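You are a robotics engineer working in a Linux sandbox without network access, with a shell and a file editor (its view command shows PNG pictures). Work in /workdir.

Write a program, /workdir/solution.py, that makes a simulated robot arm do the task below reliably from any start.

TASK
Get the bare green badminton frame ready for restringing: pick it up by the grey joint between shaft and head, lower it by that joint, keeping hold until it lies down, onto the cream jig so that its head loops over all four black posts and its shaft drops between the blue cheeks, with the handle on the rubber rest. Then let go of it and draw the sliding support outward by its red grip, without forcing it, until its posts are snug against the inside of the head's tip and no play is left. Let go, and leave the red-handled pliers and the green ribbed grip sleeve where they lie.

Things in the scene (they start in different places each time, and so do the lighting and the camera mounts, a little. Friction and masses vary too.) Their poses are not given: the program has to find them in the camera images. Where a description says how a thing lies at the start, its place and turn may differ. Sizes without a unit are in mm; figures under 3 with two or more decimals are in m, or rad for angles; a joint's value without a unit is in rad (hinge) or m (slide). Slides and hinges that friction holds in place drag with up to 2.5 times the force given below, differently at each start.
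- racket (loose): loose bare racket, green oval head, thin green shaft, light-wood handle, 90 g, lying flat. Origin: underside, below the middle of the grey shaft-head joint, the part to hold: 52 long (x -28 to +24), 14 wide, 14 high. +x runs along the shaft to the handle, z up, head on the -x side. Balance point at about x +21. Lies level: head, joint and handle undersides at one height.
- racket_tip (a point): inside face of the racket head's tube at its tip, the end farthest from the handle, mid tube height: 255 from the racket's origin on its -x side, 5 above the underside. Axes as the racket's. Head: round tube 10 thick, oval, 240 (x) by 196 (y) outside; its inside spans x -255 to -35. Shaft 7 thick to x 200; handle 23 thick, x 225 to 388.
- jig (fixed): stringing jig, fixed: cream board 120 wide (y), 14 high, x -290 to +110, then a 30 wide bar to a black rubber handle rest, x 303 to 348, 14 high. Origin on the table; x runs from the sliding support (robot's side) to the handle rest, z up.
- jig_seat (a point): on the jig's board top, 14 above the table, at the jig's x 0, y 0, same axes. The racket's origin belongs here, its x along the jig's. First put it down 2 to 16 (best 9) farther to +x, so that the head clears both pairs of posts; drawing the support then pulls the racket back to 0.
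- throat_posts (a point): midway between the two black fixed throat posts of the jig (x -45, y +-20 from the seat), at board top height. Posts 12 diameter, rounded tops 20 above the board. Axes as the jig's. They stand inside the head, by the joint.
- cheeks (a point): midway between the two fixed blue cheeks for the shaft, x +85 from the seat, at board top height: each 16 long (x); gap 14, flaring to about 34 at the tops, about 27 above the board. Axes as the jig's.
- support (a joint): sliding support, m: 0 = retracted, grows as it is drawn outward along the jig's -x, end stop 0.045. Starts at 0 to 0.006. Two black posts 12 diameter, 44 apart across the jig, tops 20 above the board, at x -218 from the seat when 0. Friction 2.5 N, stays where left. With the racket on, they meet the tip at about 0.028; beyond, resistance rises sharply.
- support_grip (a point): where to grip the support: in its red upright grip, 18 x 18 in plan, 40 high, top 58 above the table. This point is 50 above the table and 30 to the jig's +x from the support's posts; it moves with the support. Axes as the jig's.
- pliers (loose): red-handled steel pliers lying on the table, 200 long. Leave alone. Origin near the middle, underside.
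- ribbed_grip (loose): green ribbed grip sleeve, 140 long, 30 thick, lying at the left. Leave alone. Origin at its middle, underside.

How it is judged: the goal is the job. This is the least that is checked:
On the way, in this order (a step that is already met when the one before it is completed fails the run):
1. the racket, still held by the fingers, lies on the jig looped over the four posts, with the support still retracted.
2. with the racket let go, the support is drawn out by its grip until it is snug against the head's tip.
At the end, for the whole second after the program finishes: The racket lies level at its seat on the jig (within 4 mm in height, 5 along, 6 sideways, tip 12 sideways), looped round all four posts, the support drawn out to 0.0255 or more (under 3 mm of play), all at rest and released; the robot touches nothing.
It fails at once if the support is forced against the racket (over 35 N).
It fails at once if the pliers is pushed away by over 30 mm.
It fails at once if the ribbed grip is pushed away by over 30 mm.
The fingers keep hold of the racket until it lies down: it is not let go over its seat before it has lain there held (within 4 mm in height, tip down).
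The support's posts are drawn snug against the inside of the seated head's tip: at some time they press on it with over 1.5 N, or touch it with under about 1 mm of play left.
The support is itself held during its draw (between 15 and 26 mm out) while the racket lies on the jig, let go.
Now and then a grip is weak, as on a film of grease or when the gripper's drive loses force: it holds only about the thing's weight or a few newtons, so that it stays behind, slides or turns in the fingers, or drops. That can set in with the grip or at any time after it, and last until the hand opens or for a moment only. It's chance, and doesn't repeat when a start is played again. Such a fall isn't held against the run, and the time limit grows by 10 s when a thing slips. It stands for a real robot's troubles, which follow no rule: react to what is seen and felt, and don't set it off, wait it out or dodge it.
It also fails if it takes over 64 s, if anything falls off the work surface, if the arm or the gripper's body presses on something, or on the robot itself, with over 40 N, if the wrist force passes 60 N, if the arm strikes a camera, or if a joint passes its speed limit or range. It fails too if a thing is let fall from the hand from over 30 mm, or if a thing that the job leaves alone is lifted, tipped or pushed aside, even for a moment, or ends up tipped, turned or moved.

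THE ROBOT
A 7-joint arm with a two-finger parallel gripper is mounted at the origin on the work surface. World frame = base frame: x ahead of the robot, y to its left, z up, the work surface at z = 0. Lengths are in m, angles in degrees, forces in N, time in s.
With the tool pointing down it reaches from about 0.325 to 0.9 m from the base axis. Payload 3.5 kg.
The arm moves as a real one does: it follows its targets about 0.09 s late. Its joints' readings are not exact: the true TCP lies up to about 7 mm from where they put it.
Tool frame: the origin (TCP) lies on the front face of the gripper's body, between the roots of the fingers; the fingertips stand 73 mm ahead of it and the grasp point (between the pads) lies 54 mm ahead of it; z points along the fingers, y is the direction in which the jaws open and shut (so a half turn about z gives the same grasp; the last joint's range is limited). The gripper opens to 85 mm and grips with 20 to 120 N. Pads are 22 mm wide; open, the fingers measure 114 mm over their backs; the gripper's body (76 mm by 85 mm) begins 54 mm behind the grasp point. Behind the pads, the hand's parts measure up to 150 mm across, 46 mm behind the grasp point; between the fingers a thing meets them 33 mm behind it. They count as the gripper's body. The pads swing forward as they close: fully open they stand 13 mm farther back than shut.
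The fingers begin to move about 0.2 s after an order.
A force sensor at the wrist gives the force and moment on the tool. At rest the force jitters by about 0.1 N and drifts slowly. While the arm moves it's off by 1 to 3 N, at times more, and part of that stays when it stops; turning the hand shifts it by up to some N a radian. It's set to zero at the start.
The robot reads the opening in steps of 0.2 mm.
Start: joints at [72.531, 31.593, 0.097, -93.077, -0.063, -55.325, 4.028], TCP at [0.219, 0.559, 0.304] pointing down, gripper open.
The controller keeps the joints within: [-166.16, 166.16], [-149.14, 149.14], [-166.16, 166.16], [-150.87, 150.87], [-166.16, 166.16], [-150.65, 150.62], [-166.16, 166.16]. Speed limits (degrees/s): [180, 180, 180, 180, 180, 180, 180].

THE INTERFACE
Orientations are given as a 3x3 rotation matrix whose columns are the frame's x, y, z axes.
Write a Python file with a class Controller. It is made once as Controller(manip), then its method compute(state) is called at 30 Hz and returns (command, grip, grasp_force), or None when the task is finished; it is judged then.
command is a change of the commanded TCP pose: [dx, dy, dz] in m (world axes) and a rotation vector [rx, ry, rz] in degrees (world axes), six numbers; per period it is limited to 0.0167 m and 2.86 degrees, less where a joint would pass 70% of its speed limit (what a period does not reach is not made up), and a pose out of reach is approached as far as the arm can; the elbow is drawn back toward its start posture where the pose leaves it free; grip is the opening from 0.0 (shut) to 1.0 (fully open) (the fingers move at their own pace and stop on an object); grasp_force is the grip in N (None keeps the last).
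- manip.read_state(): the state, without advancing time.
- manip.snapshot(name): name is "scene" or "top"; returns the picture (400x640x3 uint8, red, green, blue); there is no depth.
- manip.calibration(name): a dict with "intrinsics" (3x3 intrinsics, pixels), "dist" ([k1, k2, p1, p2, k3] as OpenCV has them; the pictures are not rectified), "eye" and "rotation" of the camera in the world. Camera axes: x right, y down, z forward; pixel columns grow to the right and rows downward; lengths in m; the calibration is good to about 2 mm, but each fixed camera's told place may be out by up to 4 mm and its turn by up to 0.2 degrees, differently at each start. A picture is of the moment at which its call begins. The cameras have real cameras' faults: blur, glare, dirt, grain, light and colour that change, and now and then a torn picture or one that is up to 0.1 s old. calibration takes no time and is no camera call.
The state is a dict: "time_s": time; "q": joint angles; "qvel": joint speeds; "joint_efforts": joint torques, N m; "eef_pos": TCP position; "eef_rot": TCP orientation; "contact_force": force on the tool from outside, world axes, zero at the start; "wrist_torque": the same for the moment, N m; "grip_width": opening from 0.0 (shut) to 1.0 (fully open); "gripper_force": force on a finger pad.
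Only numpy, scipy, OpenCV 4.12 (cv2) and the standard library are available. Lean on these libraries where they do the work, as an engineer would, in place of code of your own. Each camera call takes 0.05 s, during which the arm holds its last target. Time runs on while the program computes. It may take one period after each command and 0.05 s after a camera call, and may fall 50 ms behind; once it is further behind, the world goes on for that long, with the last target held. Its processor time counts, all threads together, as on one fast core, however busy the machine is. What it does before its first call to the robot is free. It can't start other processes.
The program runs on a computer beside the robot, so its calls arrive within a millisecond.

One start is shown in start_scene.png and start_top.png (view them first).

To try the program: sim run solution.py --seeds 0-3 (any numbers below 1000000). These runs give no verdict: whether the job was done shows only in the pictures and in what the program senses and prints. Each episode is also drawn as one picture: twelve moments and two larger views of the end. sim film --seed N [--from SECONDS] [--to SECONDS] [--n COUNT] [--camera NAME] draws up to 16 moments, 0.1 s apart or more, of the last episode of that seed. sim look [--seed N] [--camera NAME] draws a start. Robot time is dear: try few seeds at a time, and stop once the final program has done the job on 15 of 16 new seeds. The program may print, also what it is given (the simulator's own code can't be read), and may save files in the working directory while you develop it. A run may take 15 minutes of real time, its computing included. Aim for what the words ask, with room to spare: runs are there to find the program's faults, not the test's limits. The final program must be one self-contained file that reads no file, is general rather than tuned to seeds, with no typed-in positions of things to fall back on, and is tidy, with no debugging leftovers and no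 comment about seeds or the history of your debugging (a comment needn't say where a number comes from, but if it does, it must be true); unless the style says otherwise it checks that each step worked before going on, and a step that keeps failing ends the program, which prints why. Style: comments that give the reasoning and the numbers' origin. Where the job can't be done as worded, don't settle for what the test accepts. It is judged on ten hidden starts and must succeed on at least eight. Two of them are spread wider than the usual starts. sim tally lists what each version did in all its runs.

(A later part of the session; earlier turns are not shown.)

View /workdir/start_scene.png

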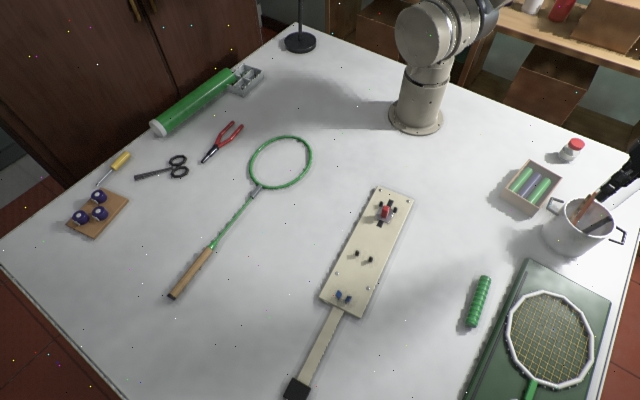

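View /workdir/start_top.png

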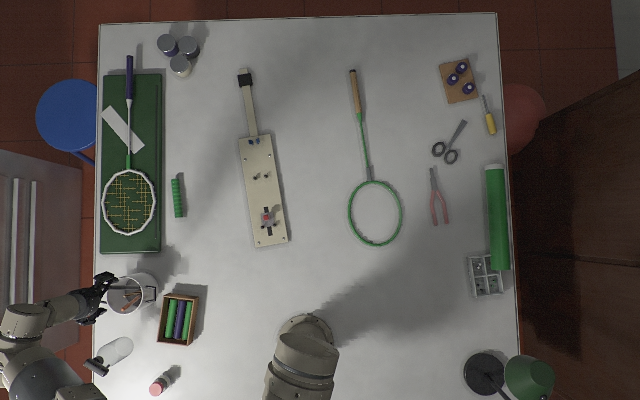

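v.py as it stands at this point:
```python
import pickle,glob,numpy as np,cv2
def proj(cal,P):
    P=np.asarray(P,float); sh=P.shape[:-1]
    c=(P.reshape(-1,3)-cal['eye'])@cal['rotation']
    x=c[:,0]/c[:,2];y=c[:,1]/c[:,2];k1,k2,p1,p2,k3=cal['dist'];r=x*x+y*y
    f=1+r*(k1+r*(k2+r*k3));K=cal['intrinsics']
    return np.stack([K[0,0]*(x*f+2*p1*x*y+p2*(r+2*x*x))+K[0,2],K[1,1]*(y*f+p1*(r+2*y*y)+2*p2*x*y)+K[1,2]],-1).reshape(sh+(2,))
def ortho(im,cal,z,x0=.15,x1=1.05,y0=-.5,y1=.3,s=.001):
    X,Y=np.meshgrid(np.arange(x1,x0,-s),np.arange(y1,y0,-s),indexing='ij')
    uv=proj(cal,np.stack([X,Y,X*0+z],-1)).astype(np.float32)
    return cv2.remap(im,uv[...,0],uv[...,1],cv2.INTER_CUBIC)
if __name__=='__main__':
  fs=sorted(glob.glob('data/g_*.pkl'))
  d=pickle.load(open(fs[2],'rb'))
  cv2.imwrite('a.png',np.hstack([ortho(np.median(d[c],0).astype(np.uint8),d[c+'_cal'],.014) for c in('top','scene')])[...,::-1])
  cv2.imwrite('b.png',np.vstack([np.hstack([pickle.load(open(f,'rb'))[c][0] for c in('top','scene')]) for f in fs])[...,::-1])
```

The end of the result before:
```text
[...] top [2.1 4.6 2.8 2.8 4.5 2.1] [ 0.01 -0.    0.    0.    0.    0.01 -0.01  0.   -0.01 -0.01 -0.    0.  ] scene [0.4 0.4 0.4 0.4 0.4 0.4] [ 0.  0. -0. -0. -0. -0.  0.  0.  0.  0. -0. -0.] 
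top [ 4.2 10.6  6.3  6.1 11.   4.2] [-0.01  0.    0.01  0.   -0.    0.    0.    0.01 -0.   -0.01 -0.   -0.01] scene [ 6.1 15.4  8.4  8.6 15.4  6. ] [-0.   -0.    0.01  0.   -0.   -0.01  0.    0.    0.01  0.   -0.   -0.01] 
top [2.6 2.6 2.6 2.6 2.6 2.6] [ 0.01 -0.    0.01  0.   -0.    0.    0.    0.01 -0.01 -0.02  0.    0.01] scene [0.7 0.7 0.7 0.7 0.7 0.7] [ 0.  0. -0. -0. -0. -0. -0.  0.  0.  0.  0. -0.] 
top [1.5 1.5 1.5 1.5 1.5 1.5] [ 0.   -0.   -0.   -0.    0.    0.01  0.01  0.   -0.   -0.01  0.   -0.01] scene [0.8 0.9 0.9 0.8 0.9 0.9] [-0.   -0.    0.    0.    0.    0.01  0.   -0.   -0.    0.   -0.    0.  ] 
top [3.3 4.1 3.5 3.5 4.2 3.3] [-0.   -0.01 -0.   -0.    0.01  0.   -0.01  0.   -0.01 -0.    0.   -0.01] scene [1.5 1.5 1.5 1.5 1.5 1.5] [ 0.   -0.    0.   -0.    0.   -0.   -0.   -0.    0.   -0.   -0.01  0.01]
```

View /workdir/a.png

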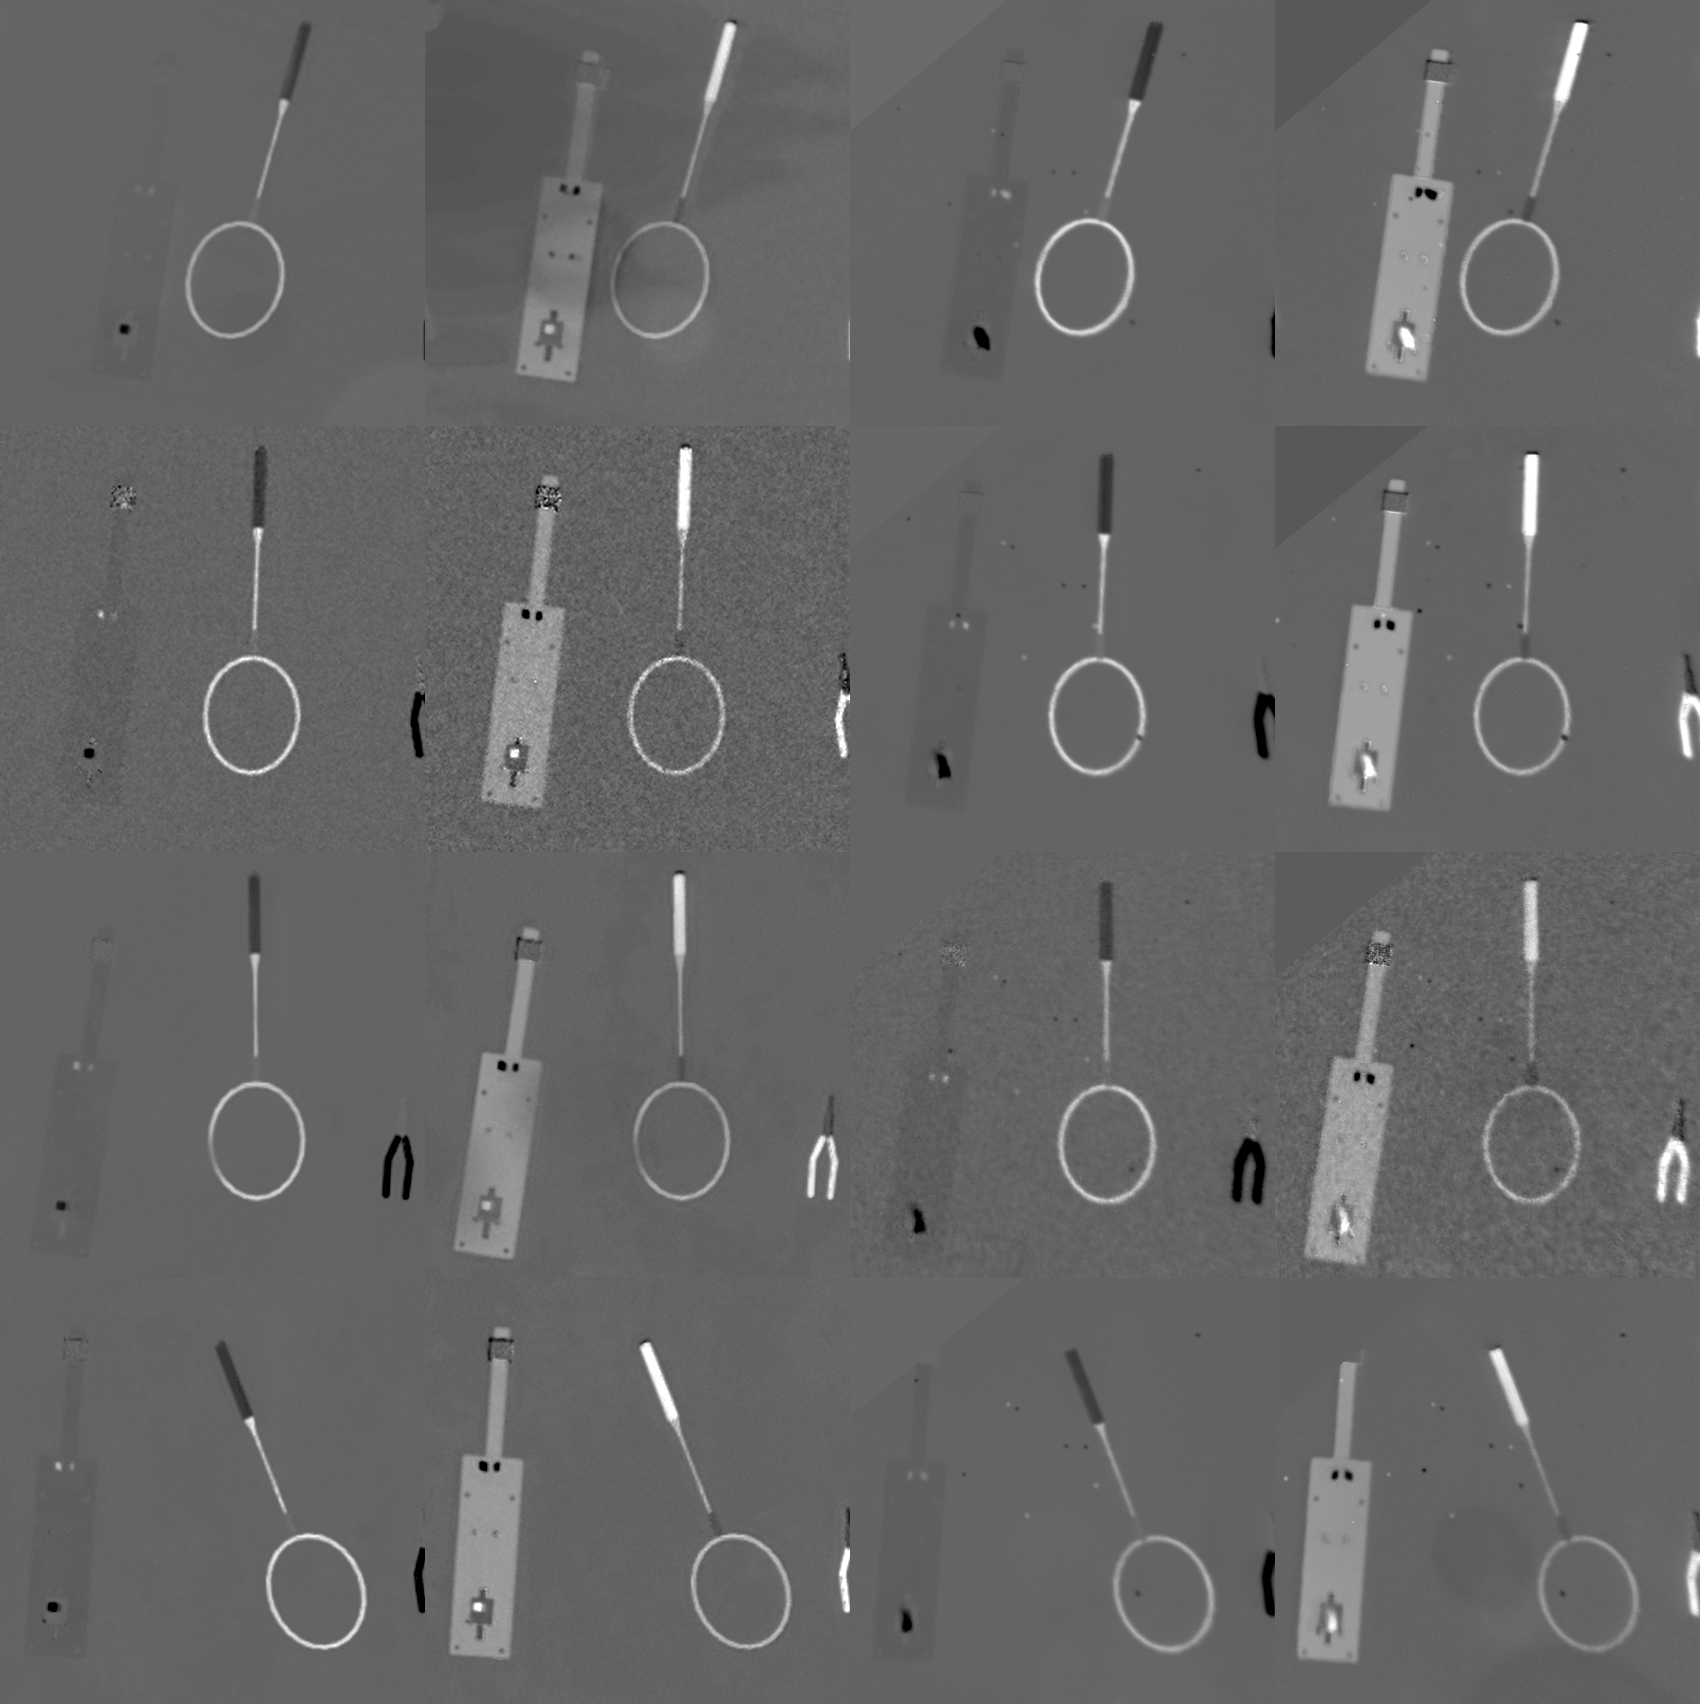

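```bash
cd /workdir; cat > vis.py <<'E'
from collections import namedtuple

import cv2
import numpy as np
from scipy.ndimage import gaussian_filter1d
from scipy.optimize import least_squares
from scipy.spatial.transform import Rotation

MM = 1e-3
UP = np.array([0.0, 0.0, 1.0])
BOARD_TOP = 14 * MM


class Pose:
    """A rigid frame: origin p and rotation matrix R."""

    def __init__(self, p=(0.0, 0.0, 0.0), R=np.eye(3)):
        self.p, self.R = np.array(p, float), np.array(R, float)

    @staticmethod
    def level(p, yaw):
        return Pose(p, Rotation.from_rotvec(yaw * UP).as_matrix())

    def __matmul__(self, other):
        return Pose(self.at(other.p), self.R @ other.R)

    def at(self, points):
        return np.asarray(points) @ self.R.T + self.p

    def inv(self):
        return Pose(-self.p @ self.R, self.R.T)

    def shifted(self, d):
        return Pose(self.p + d, self.R)

    def nudged(self, d):
        """Shifted by d[:3] and turned about its origin by d[3:], world axes."""
        return Pose(self.p + d[:3], cv2.Rodrigues(d[3:])[0] @ self.R)

    @property
    def yaw(self):
        return np.arctan2(self.R[1, 0], self.R[0, 0])

    @property
    def tilt(self):
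        return np.arccos(np.clip(self.R[2, 2], -1, 1))


class Camera:
    def __init__(self, name, cal):
        self.name = name
        self.K = np.array(cal["intrinsics"], float)
        self.dist = np.array(cal["dist"], float)
        self.pose = Pose(cal["eye"], cal["rotation"])

    def develop(self, frames):
        logs = np.log(np.array(frames, np.float32) + 10)
        logs -= logs[:, ::8, ::8].mean(axis=(1, 2), keepdims=True)
        a, b, c = logs
        median = np.maximum(np.minimum(a, b), np.minimum(np.maximum(a, b), c))
        h, w = median.shape[:2]
        maps = cv2.initUndistortRectifyMap(self.K, self.dist, None, self.K, (w, h), cv2.CV_32FC1)
        r, g, b = cv2.split(cv2.remap(median, *maps, cv2.INTER_CUBIC, borderMode=cv2.BORDER_REPLICATE))
        self.green, self.yellow, self.light = g - r, (r + g) / 2 - b, (r + g + b) / 3

    def project(self, points):
        c = (points - self.pose.p) @ (self.pose.R @ self.K.T)
        return c[..., :2] / c[..., 2:]

    def sees(self, uv, margin=3):
        h, w = self.green.shape
        return np.all((uv >= margin) & (uv <= (w - 1 - margin, h - 1 - margin)), axis=-1)


def sample(image, uv):
    return cv2.remap(image, uv.astype(np.float32), None, cv2.INTER_LINEAR, borderMode=cv2.BORDER_REPLICATE)

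Outline = namedtuple("Outline", "channel points tangents width sign floor")

def racket_outline():
    t = np.linspace(0, 2 * np.pi, 64, endpoint=False)
    head = np.c_[-145 + 115 * np.cos(t), 93 * np.sin(t), np.full(64, 5)]
    shaft = [(x, 0, SHAFT_Z) for x in range(36, 200, 10)]
    handle = [(x, 0, 11.5) for x in range(240, 375, 10)]
    n = [len(head), len(shaft), len(handle)]
    tangents = np.r_[np.c_[-115 * np.sin(t), 93 * np.cos(t), 0 * t], [(1, 0, 0)] * sum(n[1:])]
    tangents /= np.linalg.norm(tangents, axis=1, keepdims=True)
    return Outline("green", np.r_[head, shaft, handle] * MM, tangents, np.repeat([10, 10, 23], n) * MM, np.repeat([1, 1, -1], n), 0.025)
SHAFT_Z=7
RACKET = racket_outline()

def jig_outline(eye):
    sides = [((-280, -60), (100, -60), 14), ((100, 60), (-280, 60), 14), ((-290, 50), (-290, -50), 14),
             ((110, -52), (110, -28), 14), ((110, 28), (110, 52), 14), ((125, -15), (290, -15), BAR_Z), ((290, 15), (125, 15), BAR_Z)]
    points, tangents = [], []
    for a, b, top in sides:
        a, b = np.r_[a, 0] * MM, np.r_[b, 0] * MM
        length = np.linalg.norm(b - a)
        along = (b - a) / length
        wall_seen = np.cross(along, UP) @ (eye - a) > 0
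        n = round(length / (8 * MM)) + 1
        points.extend(np.linspace(a, b, n) + (0 if wall_seen else top) * MM * UP)
        tangents.extend([along] * n)
    return Outline("yellow", np.array(points), np.array(tangents), np.zeros(len(points)), np.ones(len(points)), 0.01)
BAR_Z=10

def trace(cam, outline, pose, reach):
    step = 0.25
    world = pose.at(outline.points)
    uv = cam.project(world)
    along = cam.project(world + outline.tangents @ pose.R.T * MM) - uv
    along /= np.linalg.norm(along, axis=1, keepdims=True)
    left = along[:, ::-1] * (1, -1)
    offsets = np.arange(-reach - 8, reach + 8 + step, step)
    lines = uv[:, None] + offsets[:, None] * left[:, None]
    image = getattr(cam, outline.channel)
    profiles = sum(sample(image, lines + k * along[:, None]) for k in (-1, 0, 1)) / 3 * outline.sign[:, None]
    px_per_m = cam.K[0, 0] / ((pose.p - cam.pose.p) @ cam.pose.R[:, 2])
    response = np.empty_like(profiles)
    for width in np.unique(outline.width):
        rows = outline.width == width
        if width:
            sigma = 0.3 * width * px_per_m / step
            response[rows] = gaussian_filter1d(profiles[rows], sigma) - gaussian_filter1d(profiles[rows], 2.5 * sigma)
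        else:
            response[rows] = gaussian_filter1d(profiles[rows], 1 / step, order=1) / step
    inner = np.flatnonzero(np.abs(offsets) <= reach)
    best = inner[response[:, inner].argmax(axis=1)]
    lo, peak, hi = (response[np.arange(len(best)), best + k] for k in (-1, 0, 1))
    shift = offsets[best] + step * (hi - lo) / np.maximum(2 * (2 * peak - lo - hi), 1e-9)
    found = uv + shift[:, None] * left
    ok = (peak > outline.floor) & (peak >= np.maximum(lo, hi)) & cam.sees(found)
    trace.dbg=(shift,peak,ok)
    return Trace(cam, outline.points[ok], found[ok], left[ok])

class Trace(namedtuple("Trace", "cam points uv normals")):
    def misfit(self, pose):
        return np.sum((self.cam.project(pose.at(self.points)) - self.uv) * self.normals, axis=1)

PLANAR = np.array([0.05, 0.05, 0, 0, 0, 0.2])
FREE = np.array([0.05, 0.05, 0.05, 0.2, 0.2, 0.2])

def fit(cams, outline, pose, freedom, reaches=(4, 2, 2)):
    x = np.zeros(6)
    for reach in reaches:
        traces = [trace(c, outline, pose.nudged(x * freedom), reach) for c in cams]
        def residuals(x):
            moved = pose.nudged(x * freedom)
            return np.concatenate([t.misfit(moved) for t in traces] + [0.3 * x])
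        result = least_squares(residuals, x, loss="soft_l1" if reach>2 else "cauchy", f_scale=0.4, max_nfev=20, ftol=1e-4)
        x = result.x
    return pose.nudged(x * freedom), traces

CELL = 5 * MM
def search(cam, channel, marks, weights, z, yaws):
    xs, ys = np.arange(-0.05, 1.23, CELL)[:256], np.arange(-0.8, 0.8, CELL)[:320]
    grid = np.stack(np.meshgrid(xs, ys, [z], indexing="ij"), axis=-1)[:, :, 0]
    uv = cam.project(grid)
    plan = sample(getattr(cam, channel), uv)
    seen = cam.sees(uv)
    plan = np.clip(plan - np.median(plan[seen]), -0.15, 0.15) * seen
    spectrum = cv2.dft(cv2.GaussianBlur(plan, (0, 0), 1.0))
    best = (-np.inf, None)
    for yaw in yaws:
        cells = np.round(Pose.level((0, 0, 0), yaw).at(marks) / CELL).astype(int)
        stencil = np.zeros_like(plan)
        np.add.at(stencil, (cells[:, 0], cells[:, 1]), weights)
        score = cv2.idft(cv2.mulSpectrums(spectrum, cv2.dft(stencil), 0, conjB=True), flags=cv2.DFT_SCALE)
        _, peak, _, (j, i) = cv2.minMaxLoc(score)
        if peak > best[0]:
            best = (peak, Pose.level((xs[i], ys[j], 0), yaw))
    return best

def stencil(o):
    left = np.cross(UP, o.tangents)
    if o.width.any():
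        side = left * (o.width[:, None] / 2 + 12 * MM)
        return np.r_[o.points, o.points + side, o.points - side], np.r_[o.sign, -o.sign / 2, -o.sign / 2] / len(left)
    return np.r_[o.points + 9 * MM * left, o.points - 9 * MM * left], np.r_[o.sign, -o.sign] / len(left)
E
cat > t.py <<'E'
from vis import *
import pickle,glob,time,v
np.set_printoptions(precision=2,suppress=True,linewidth=200)
fs=sorted(glob.glob('data/g_*.pkl'))
acc={};res={};pk={}
for f in fs:
  d=pickle.load(open(f,'rb'))
  for obj in 'jr':
    out=[]
    for c in('top','scene'):
      cam=Camera(c,d[c+'_cal']); t=time.process_time(); cam.develop(d[c][:3]); t0=time.process_time()
      o=RACKET if obj=='r' else jig_outline(UP)
      s,p=search(cam,o.channel,*stencil(o),.008,np.radians(np.arange(-90,91,3)));t1=time.process_time()
      if obj=='j':o=jig_outline(p.inv().at(cam.pose.p))
      p,tr=fit([cam],o,p,PLANAR);t2=time.process_time()
      m=tr[0].misfit(p)
      trace(cam,o,p,2); sh,peak,ok=trace.dbg
      res.setdefault((obj,c),[]).append(np.where(ok,sh,np.nan));pk.setdefault((obj,c),[]).append(peak)
      out.append('%.3f %s %.2f n%d/%d rms%.2f t %.2f %.2f %.2f'%(s,p.p[:2]*1e3,np.degrees(p.yaw),(abs(m)<.7).sum(),len(o.points),m.std(),t0-t,t1-t0,t2-t1))
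      X,Y=np.meshgrid(np.arange(-.31,.41,.0004),np.arange(.11,-.11,-.0004) if obj=='r' else np.arange(.08,-.08,-.0004))
      uv=v.proj(d[c+'_cal'],p.at(np.stack([X,Y,X*0+(.014 if obj=='j' else .007)],-1))).astype(np.float32)
      acc.setdefault((obj,c),[]).append(cv2.remap(np.mean(d[c],0).astype(np.float32),uv,None,cv2.INTER_CUBIC))
    print(obj,*out,sep=' | ')
ims=[]
for k in acc:
  im=np.clip(np.mean(acc[k],0)*1.2,0,255).astype(np.uint8)
  im[im.shape[0]//2,::4]=(255,0,0)
  for x in ((-290,-218,-45,0,85,110,303,348) if k[0]=='j' else (-265,-255,-35,-28,24,200,225,388)): im[::4,int(round((x+310)/.4))]=(255,0,0)
  if k[0]=='j':
    for y in(-60,60,20,-20): im[int(round((80-y)/.4)),::4]=(255,0,0)
  ims.append(im); print(k,np.nanmean(res[k],0)); print(np.min(pk[k],0)*10)
cv2.imwrite('a.png',np.vstack(ims)[...,::-1])
E
python3 t.py
```

View /workdir/a.png

```text
j | 0.082 [ 869.41 -754.29] -4.63 n21/163 rms1.00 t 0.02 0.02 0.01 | 0.079 [627.18 226.2 ] -4.27 n162/163 rms0.22 t 0.03 0.08 0.03
r | 0.115 [ 609.47 -229.32] 21.42 n95/95 rms0.14 t 0.04 0.08 0.03 | 0.108 [ 601.7  -227.47] 21.18 n95/95 rms0.14 t 0.03 0.08 0.03
j | 0.089 [ 855.56 -750.74] -3.20 n19/163 rms1.11 t 0.03 0.08 0.03 | 0.090 [651.6   97.71] 10.44 n163/163 rms0.13 t 0.04 0.08 0.03
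r | 0.103 [ 601.18 -285.75] -26.03 n95/95 rms0.14 t 0.04 0.07 0.03 | 0.113 [ 607.3  -293.03] -25.65 n90/95 rms0.34 t 0.03 0.08 0.02
j | 0.089 [ -15.06 -796.34] 2.66 n20/163 rms1.07 t 0.03 0.08 0.03 | 0.094 [615.6  264.15] -6.91 n161/163 rms0.25 t 0.04 0.08 0.03
r | 0.115 [ 654.6  -166.28] -0.22 n95/95 rms0.18 t 0.04 0.08 0.02 | 0.118 [ 649.61 -171.33] 0.05 n95/95 rms0.16 t 0.03 0.08 0.02
j | 0.087 [ 869.97 -757.48] -2.42 n25/163 rms0.87 t 0.03 0.08 0.05 | 0.088 [631.11 277.15] -7.87 n153/163 rms0.31 t 0.04 0.08 0.03
r | 0.111 [ 684.31 -204.82] 2.90 n95/95 rms0.13 t 0.03 0.08 0.03 | 0.110 [ 684.65 -205.63] 2.61 n95/95 rms0.24 t 0.03 0.08 0.03
j | 0.079 [ 935.16 -758.  ] -3.43 n18/163 rms0.97 t 0.03 0.08 0.03 | 0.089 [635.26  69.12] -7.90 n157/163 rms0.30 t 0.04 0.08 0.03
r | 0.101 [ 681.59 -158.63] -15.75 n95/95 rms0.16 t 0.04 0.08 0.02 | 0.111 [ 684.19 -159.71] -15.57 n94/95 rms0.23 t 0.04 0.08 0.02
j | 0.082 [ 948.62 -757.55] -3.65 n34/163 rms1.04 t 0.04 0.08 0.03 | 0.084 [596.38 209.39] 7.11 n113/163 rms0.60 t 0.04 0.08 0.03
r | 0.115 [ 676.17 -216.73] 27.84 n95/95 rms0.15 t 0.04 0.08 0.03 | 0.111 [ 670.   -213.85] 28.05 n95/95 rms0.29 t 0.04 0.08 0.03
j | 0.083 [631.74 143.59] -6.89 n156/163 rms0.32 t 0.04 0.08 0.03 | 0.096 [627.65 148.47] -6.90 n157/163 rms0.28 t 0.04 0.08 0.03
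r | 0.101 [ 667.59 -157.64] -1.86 n95/95 rms0.12 t 0.04 0.08 0.02 | 0.109 [ 662.72 -150.87] -1.67 n94/95 rms0.29 t 0.03 0.08 0.02
j | 0.082 [ 868.87 -754.03] -4.33 n19/163 rms0.92 t 0.03 0.08 0.03 | 0.096 [571.86 270.74] -2.68 n124/163 rms0.68 t 0.03 0.08 0.03
r | 0.100 [ 654.27 -262.62] -13.79 n95/95 rms0.16 t 0.04 0.08 0.02 | 0.108 [ 655.7  -267.21] -13.47 n95/95 rms0.21 t 0.04 0.08 0.02
j | 0.079 [ 878.48 -754.31] -3.94 n15/163 rms0.97 t 0.04 0.08 0.03 | 0.094 [572.17 190.37] -8.47 n143/163 rms0.48 t 0.04 0.08 0.02
r | 0.106 [ 668.77 -161.43] 0.57 n95/95 rms0.12 t 0.03 0.08 0.02 | 0.115 [ 659.07 -164.34] 0.56 n95/95 rms0.17 t 0.04 0.08 0.02
j | 0.084 [ 867.   -756.25] -2.75 n26/163 rms1.09 t 0.03 0.08 0.03 | 0.093 [552.85 300.37] -5.11 n153/163 rms0.26 t 0.03 0.08 0.03
r | 0.109 [ 558.83 -358.1 ] -8.94 n95/95 rms0.14 t 0.04 0.08 0.02 | 0.112 [ 560.76 -360.65] -8.75 n91/95 rms0.30 t 0.03 0.08 0.03
j | 0.086 [626.91 193.56] 3.08 n163/163 rms0.13 t 0.05 0.08 0.02 | 0.098 [628.19 196.84] 3.13 n155/163 rms0.33 t 0.03 0.08 0.03
r | 0.116 [ 633.71 -270.1 ] -32.64 n95/95 rms0.12 t 0.03 0.08 0.03 | 0.116 [ 634.01 -266.81] -32.66 n95/95 rms0.22 t 0.04 0.08 0.02
j | 0.081 [640.01 231.03] 7.16 n163/163 rms0.13 t 0.04 0.08 0.02 | 0.079 [644.63 233.19] 7.19 n144/163 rms0.34 t 0.04 0.08 0.03
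r | 0.108 [ 606.35 -293.71] -4.90 n95/95 rms0.12 t 0.04 0.08 0.02 | 0.112 [ 610.88 -290.69] -4.71 n91/95 rms0.31 t 0.04 0.08 0.02
j | 0.085 [ 861.19 -749.44] -4.41 n18/163 rms0.94 t 0.03 0.08 0.03 | 0.098 [631.01 141.17] 8.66 n130/163 rms0.49 t 0.04 0.08 0.02
r | 0.099 [ 540.49 -328.41] 7.52 n95/95 rms0.14 t 0.04 0.08 0.02 | 0.110 [ 544.06 -326.48] 7.50 n95/95 rms0.27 t 0.05 0.08 0.02
j | 0.086 [ 954.28 -755.12] -3.61 n35/163 rms0.95 t 0.03 0.08 0.03 | 0.093 [568.23 253.3 ] -3.50 n145/163 rms0.43 t 0.04 0.08 0.03
r | 0.105 [ 646.45 -193.46] -12.76 n95/95 rms0.13 t 0.03 0.08 0.02 | 0.106 [ 637.21 -196.25] -12.89 n95/95 rms0.24 t 0.04 0.08 0.02
j | 0.087 [ -22.73 -803.18] 0.71 n24/163 rms0.98 t 0.03 0.08 0.03 | 0.096 [670.26 120.8 ] -5.82 n160/163 rms0.22 t 0.03 0.08 0.03
r | 0.112 [ 582.28 -265.81] 21.65 n95/95 rms0.16 t 0.03 0.08 0.02 | 0.116 [ 583.46 -263.01] 21.44 n95/95 rms0.19 t 0.04 0.08 0.02
j | 0.090 [635.93 150.44] -1.08 n159/163 rms0.23 t 0.03 0.08 0.03 | 0.097 [640.14 151.41] -1.03 n155/163 rms0.31 t 0.04 0.08 0.03
r | 0.111 [ 627.27 -257.2 ] -8.49 n95/95 rms0.15 t 0.04 0.08 0.02 | 0.116 [ 631.82 -256.43] -8.33 n93/95 rms0.24 t 0.03 0.08 0.02
('j', 'top') [ 0.33  0.04  0.17  0.06 -0.07 -0.13 -0.14  0.23  0.42  0.34  0.4   0.45  0.06 -0.12  0.45  0.29  0.34  0.03 -0.06  0.07  0.04 -0.05  0.09  0.16  0.14  0.29  0.06  0.34  0.45  0.45  0.35  0.28 -0.23
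 -0.1   0.48  0.25  0.43 -0.06 -0.19 -0.01 -0.03 -0.12 -0.38 -0.55 -0.65  0.33  0.25  0.12  0.07  0.28  0.16  0.13  0.11  0.2   0.26  0.26  0.26 -0.06  0.38  0.57  0.22  0.34 -0.04  0.21  0.58  0.51
  0.58  0.49  0.32  0.2  -0.12 -0.2  -0.58 -0.16 -0.13 -0.04  0.17  0.19  0.54  0.72 -0.06 -0.48 -0.21  0.08  0.08  0.35  0.6   0.87  0.2  -0.06  0.06  0.19 -0.04  0.29  0.14 -0.41 -0.11 -0.    0.05
 -0.16 -0.07 -0.06 -0.01 -0.03 -0.11 -0.15  0.03 -0.06 -0.35  0.11 -0.07  0.27 -0.4   0.03  0.2  -0.05 -0.03 -0.07 -0.02  0.38  0.76  0.26  0.26  0.16 -0.06  0.01  0.52  0.49  0.32  0.14  0.4   0.24
  0.49  0.6   0.12  0.14 -0.01  0.1   0.54  0.16  0.46 -0.58 -0.53 -0.37 -0.38 -0.44 -0.42 -0.36 -0.24 -0.25  0.01  0.1   0.14  0.25  0.26  0.46  0.39  0.47  0.74  0.78  0.8   1.01  1.02]
[-0.1  -0.09 -0.09 -0.09 -0.09 -0.09 -0.09 -0.1  -0.09 -0.09 -0.09 -0.1  -0.09 -0.09 -0.1  -0.09 -0.11 -0.12 -0.13 -0.29 -0.17 -0.22 -0.15 -0.12 -0.11 -0.04 -0.05 -0.   -0.01 -0.02 -0.   -0.02 -0.02
 -0.02 -0.   -0.02 -0.01 -0.    0.01 -0.01 -0.04 -0.04 -0.05  0.01 -0.   -0.02 -0.04 -0.01 -0.01 -0.   -0.01 -0.   -0.01 -0.02  0.    0.    0.   -0.    0.    0.    0.01  0.01  0.01  0.01  0.    0.01
  0.02  0.01  0.01  0.    0.01  0.03  0.01  0.02  0.   -0.    0.05 -0.02 -0.05 -0.06 -0.06 -0.04 -0.01 -0.    0.    0.01  0.    0.   -0.   -0.   -0.   -0.01  0.01  0.    0.    0.    0.    0.01 -0.01
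 -0.01 -0.02 -0.01 -0.02 -0.07 -0.09 -0.1  -0.    0.   -0.   -0.02 -0.03 -0.03 -0.02 -0.01 -0.02 -0.   -0.   -0.    0.   -0.01 -0.01 -0.   -0.01 -0.   -0.02 -0.01  0.01 -0.06 -0.05 -0.16 -0.03 -0.11
 -0.03 -0.02 -0.03 -0.02 -0.03 -0.03 -0.06 -0.04 -0.03  0.02 -0.03  0.06  0.06  0.14  0.12  0.06  0.04  0.06  0.03  0.12  0.14  0.28  0.07 -0.01  0.13  0.11  0.09  0.08  0.19  0.12  0.08]
('j', 'scene') [-0.14 -0.2  -0.16 -0.18 -0.09 -0.22 -0.14 -0.21 -0.34 -0.24 -0.13 -0.13 -0.26 -0.22 -0.19 -0.17 -0.22 -0.28 -0.23 -0.25 -0.24 -0.21 -0.14 -0.1  -0.07  0.08 -0.27 -0.03 -0.14 -0.14 -0.17 -0.17 -0.08
 -0.08 -0.17 -0.01 -0.15 -0.24 -0.22 -0.35 -0.13 -0.18 -0.25 -0.07 -0.09 -0.24 -0.25 -0.1  -0.22  0.05 -0.12 -0.09 -0.2  -0.08 -0.17 -0.19 -0.11 -0.14 -0.23 -0.18 -0.1  -0.02 -0.04 -0.03  0.05  0.
 -0.03 -0.03 -0.04 -0.08 -0.12 -0.15 -0.11 -0.07 -0.09 -0.08 -0.1  -0.13 -0.11 -0.1  -0.07 -0.04 -0.07 -0.1  -0.12 -0.1  -0.11 -0.1  -0.13 -0.1  -0.04 -0.   -0.09 -0.15 -0.14 -0.1  -0.08 -0.02  0.02
 -0.02  0.37  0.34  0.22  0.33  0.37  0.34  0.31  0.34  0.29  0.06  0.09  0.53  0.5   0.45  0.35  0.52  0.56  0.56  0.7  -0.25 -0.03 -0.17 -0.25 -0.37 -0.23 -0.26 -0.28 -0.24 -0.19 -0.3  -0.42 -0.41
 -0.29 -0.14 -0.26 -0.28 -0.32 -0.1  -0.35 -0.28 -0.03 -0.36 -0.12 -0.12 -0.09 -0.04 -0.11 -0.03 -0.08 -0.09 -0.11 -0.15 -0.15 -0.07 -0.01 -0.05 -0.11 -0.09 -0.11 -0.08 -0.06 -0.08 -0.23]
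[ 0.22  0.23  0.22  0.24  0.22  0.21  0.19  0.19  0.2   0.22  0.2   0.19  0.17  0.16  0.22  0.22  0.21  0.19  0.22  0.21  0.22  0.22  0.2   0.2   0.18  0.17  0.17  0.18  0.2   0.2   0.2   0.21  0.19
  0.19  0.19  0.19  0.17  0.16  0.2   0.18  0.19  0.2   0.2   0.2   0.19  0.19  0.19  0.19  0.2   0.23  0.25  0.24  0.25  0.24  0.23  0.23  0.21  0.2   0.19  0.18  0.16  0.16  0.16  0.16  0.14  0.14
  0.14  0.15  0.15  0.14  0.15  0.14  0.14  0.15  0.15  0.16  0.17  0.17  0.17  0.17  0.19  0.19  0.2   0.21  0.22  0.24  0.23  0.24  0.24  0.25  0.26  0.25  0.24  0.24  0.23  0.22  0.24  0.23  0.23
  0.2   0.25  0.26  0.26  0.27  0.27  0.26  0.27  0.26  0.24  0.22  0.21  0.23  0.25  0.24  0.21  0.23  0.23  0.25  0.24  0.19  0.15  0.16  0.19  0.18  0.18  0.19  0.19  0.19  0.2   0.19  0.19  0.17
  0.18  0.21  0.21  0.17  0.2   0.13  0.05  0.01  0.01 -0.   -0.    0.01  0.01  0.01  0.03  0.18  0.24  0.24  0.25  0.2   0.15  0.22  0.24  0.24  0.25  0.25  0.24  0.25  0.25  0.24  0.23]
('r', 'top') [ 0.26  0.26  0.21  0.19  0.31  0.16  0.21  0.23  0.12  0.25  0.18  0.14  0.25  0.15  0.18  0.2   0.09  0.2   0.17  0.1   0.23  0.12  0.19  0.21  0.11  0.23  0.22  0.17  0.27  0.15  0.23  0.29  0.17
  0.3   0.27  0.24  0.31  0.19  0.2   0.25  0.15  0.22  0.17  0.14  0.23  0.13  0.19  0.18  0.08  0.21  0.19  0.09  0.24  0.13  0.21  0.22  0.15  0.25  0.24  0.2   0.31  0.24  0.22  0.26  0.04  0.04
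  0.03  0.01  0.01 -0.01 -0.01 -0.03 -0.03  0.   -0.03 -0.02 -0.03 -0.03 -0.04 -0.06 -0.06 -0.01 -0.03 -0.   -0.02 -0.02 -0.    0.04  0.03 -0.02  0.04  0.08  0.02  0.08 -0.01]
[0.85 0.88 0.88 0.83 0.8  0.86 0.84 0.8  0.78 0.79 0.78 0.74 0.72 0.67 0.79 0.77 0.58 0.43 0.37 0.36 0.42 0.56 0.72 0.86 0.92 0.95 0.87 0.9  0.86 0.88 0.86 0.85 0.87 0.86 0.86 0.92 0.94 0.88 0.83
 0.89 0.86 0.87 0.85 0.86 0.8  0.89 0.89 0.95 1.01 0.93 0.93 0.96 0.89 0.87 0.96 0.9  0.95 1.04 0.98 0.92 0.91 0.9  0.94 0.94 0.73 0.75 0.73 0.7  0.67 0.69 0.73 0.69 0.67 0.61 0.64 0.71 0.72 0.74
 0.76 0.75 0.87 0.47 0.44 0.45 0.44 0.44 0.43 0.45 0.45 0.45 0.44 0.42 0.41 0.43 0.44]
('r', 'scene') [ 0.45  0.13  0.13  0.07  0.21  0.06  0.23  0.2   0.16  0.2   0.19  0.1   0.21  0.12  0.11  0.2   0.07  0.21  0.1   0.12  0.2   0.15  0.2   0.23  0.18  0.27  0.26  0.27  0.36  0.33  0.38  0.43  0.36
  0.42  0.41  0.38  0.45  0.35  0.32  0.33  0.27  0.32  0.27  0.25  0.3   0.24  0.28  0.31  0.23  0.3   0.28  0.24  0.3   0.25  0.28  0.32  0.25  0.32  0.28  0.25  0.34  0.25  0.22  0.4   0.18  0.12
  0.08  0.04 -0.01 -0.07 -0.12 -0.16 -0.18 -0.24 -0.3  -0.35 -0.4  -0.44 -0.52 -0.56 -0.61  0.14  0.11  0.11  0.13  0.1   0.1   0.14  0.04  0.13  0.08  0.1   0.11  0.06  0.05]
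[0.32 0.57 0.61 0.58 0.57 0.56 0.55 0.61 0.61 0.59 0.63 0.72 0.69 0.7  0.75 0.75 0.75 0.76 0.8  0.78 0.8  0.81 0.81 0.83 0.82 0.8  0.81 0.82 0.79 0.83 0.79 0.73 0.65 0.61 0.62 0.65 0.67 0.7  0.72
 0.76 0.74 0.67 0.74 0.82 0.19 0.76 0.92 0.91 0.91 0.82 0.83 0.84 0.85 0.82 0.85 0.84 0.85 0.86 0.83 0.78 0.75 0.7  0.69 0.48 0.43 0.45 0.5  0.5  0.53 0.46 0.41 0.45 0.52 0.55 0.57 0.53 0.65 0.61
 0.58 0.66 0.73 0.42 0.43 0.45 0.49 0.46 0.44 0.41 0.47 0.44 0.45 0.5  0.48 0.46 0.46]
```

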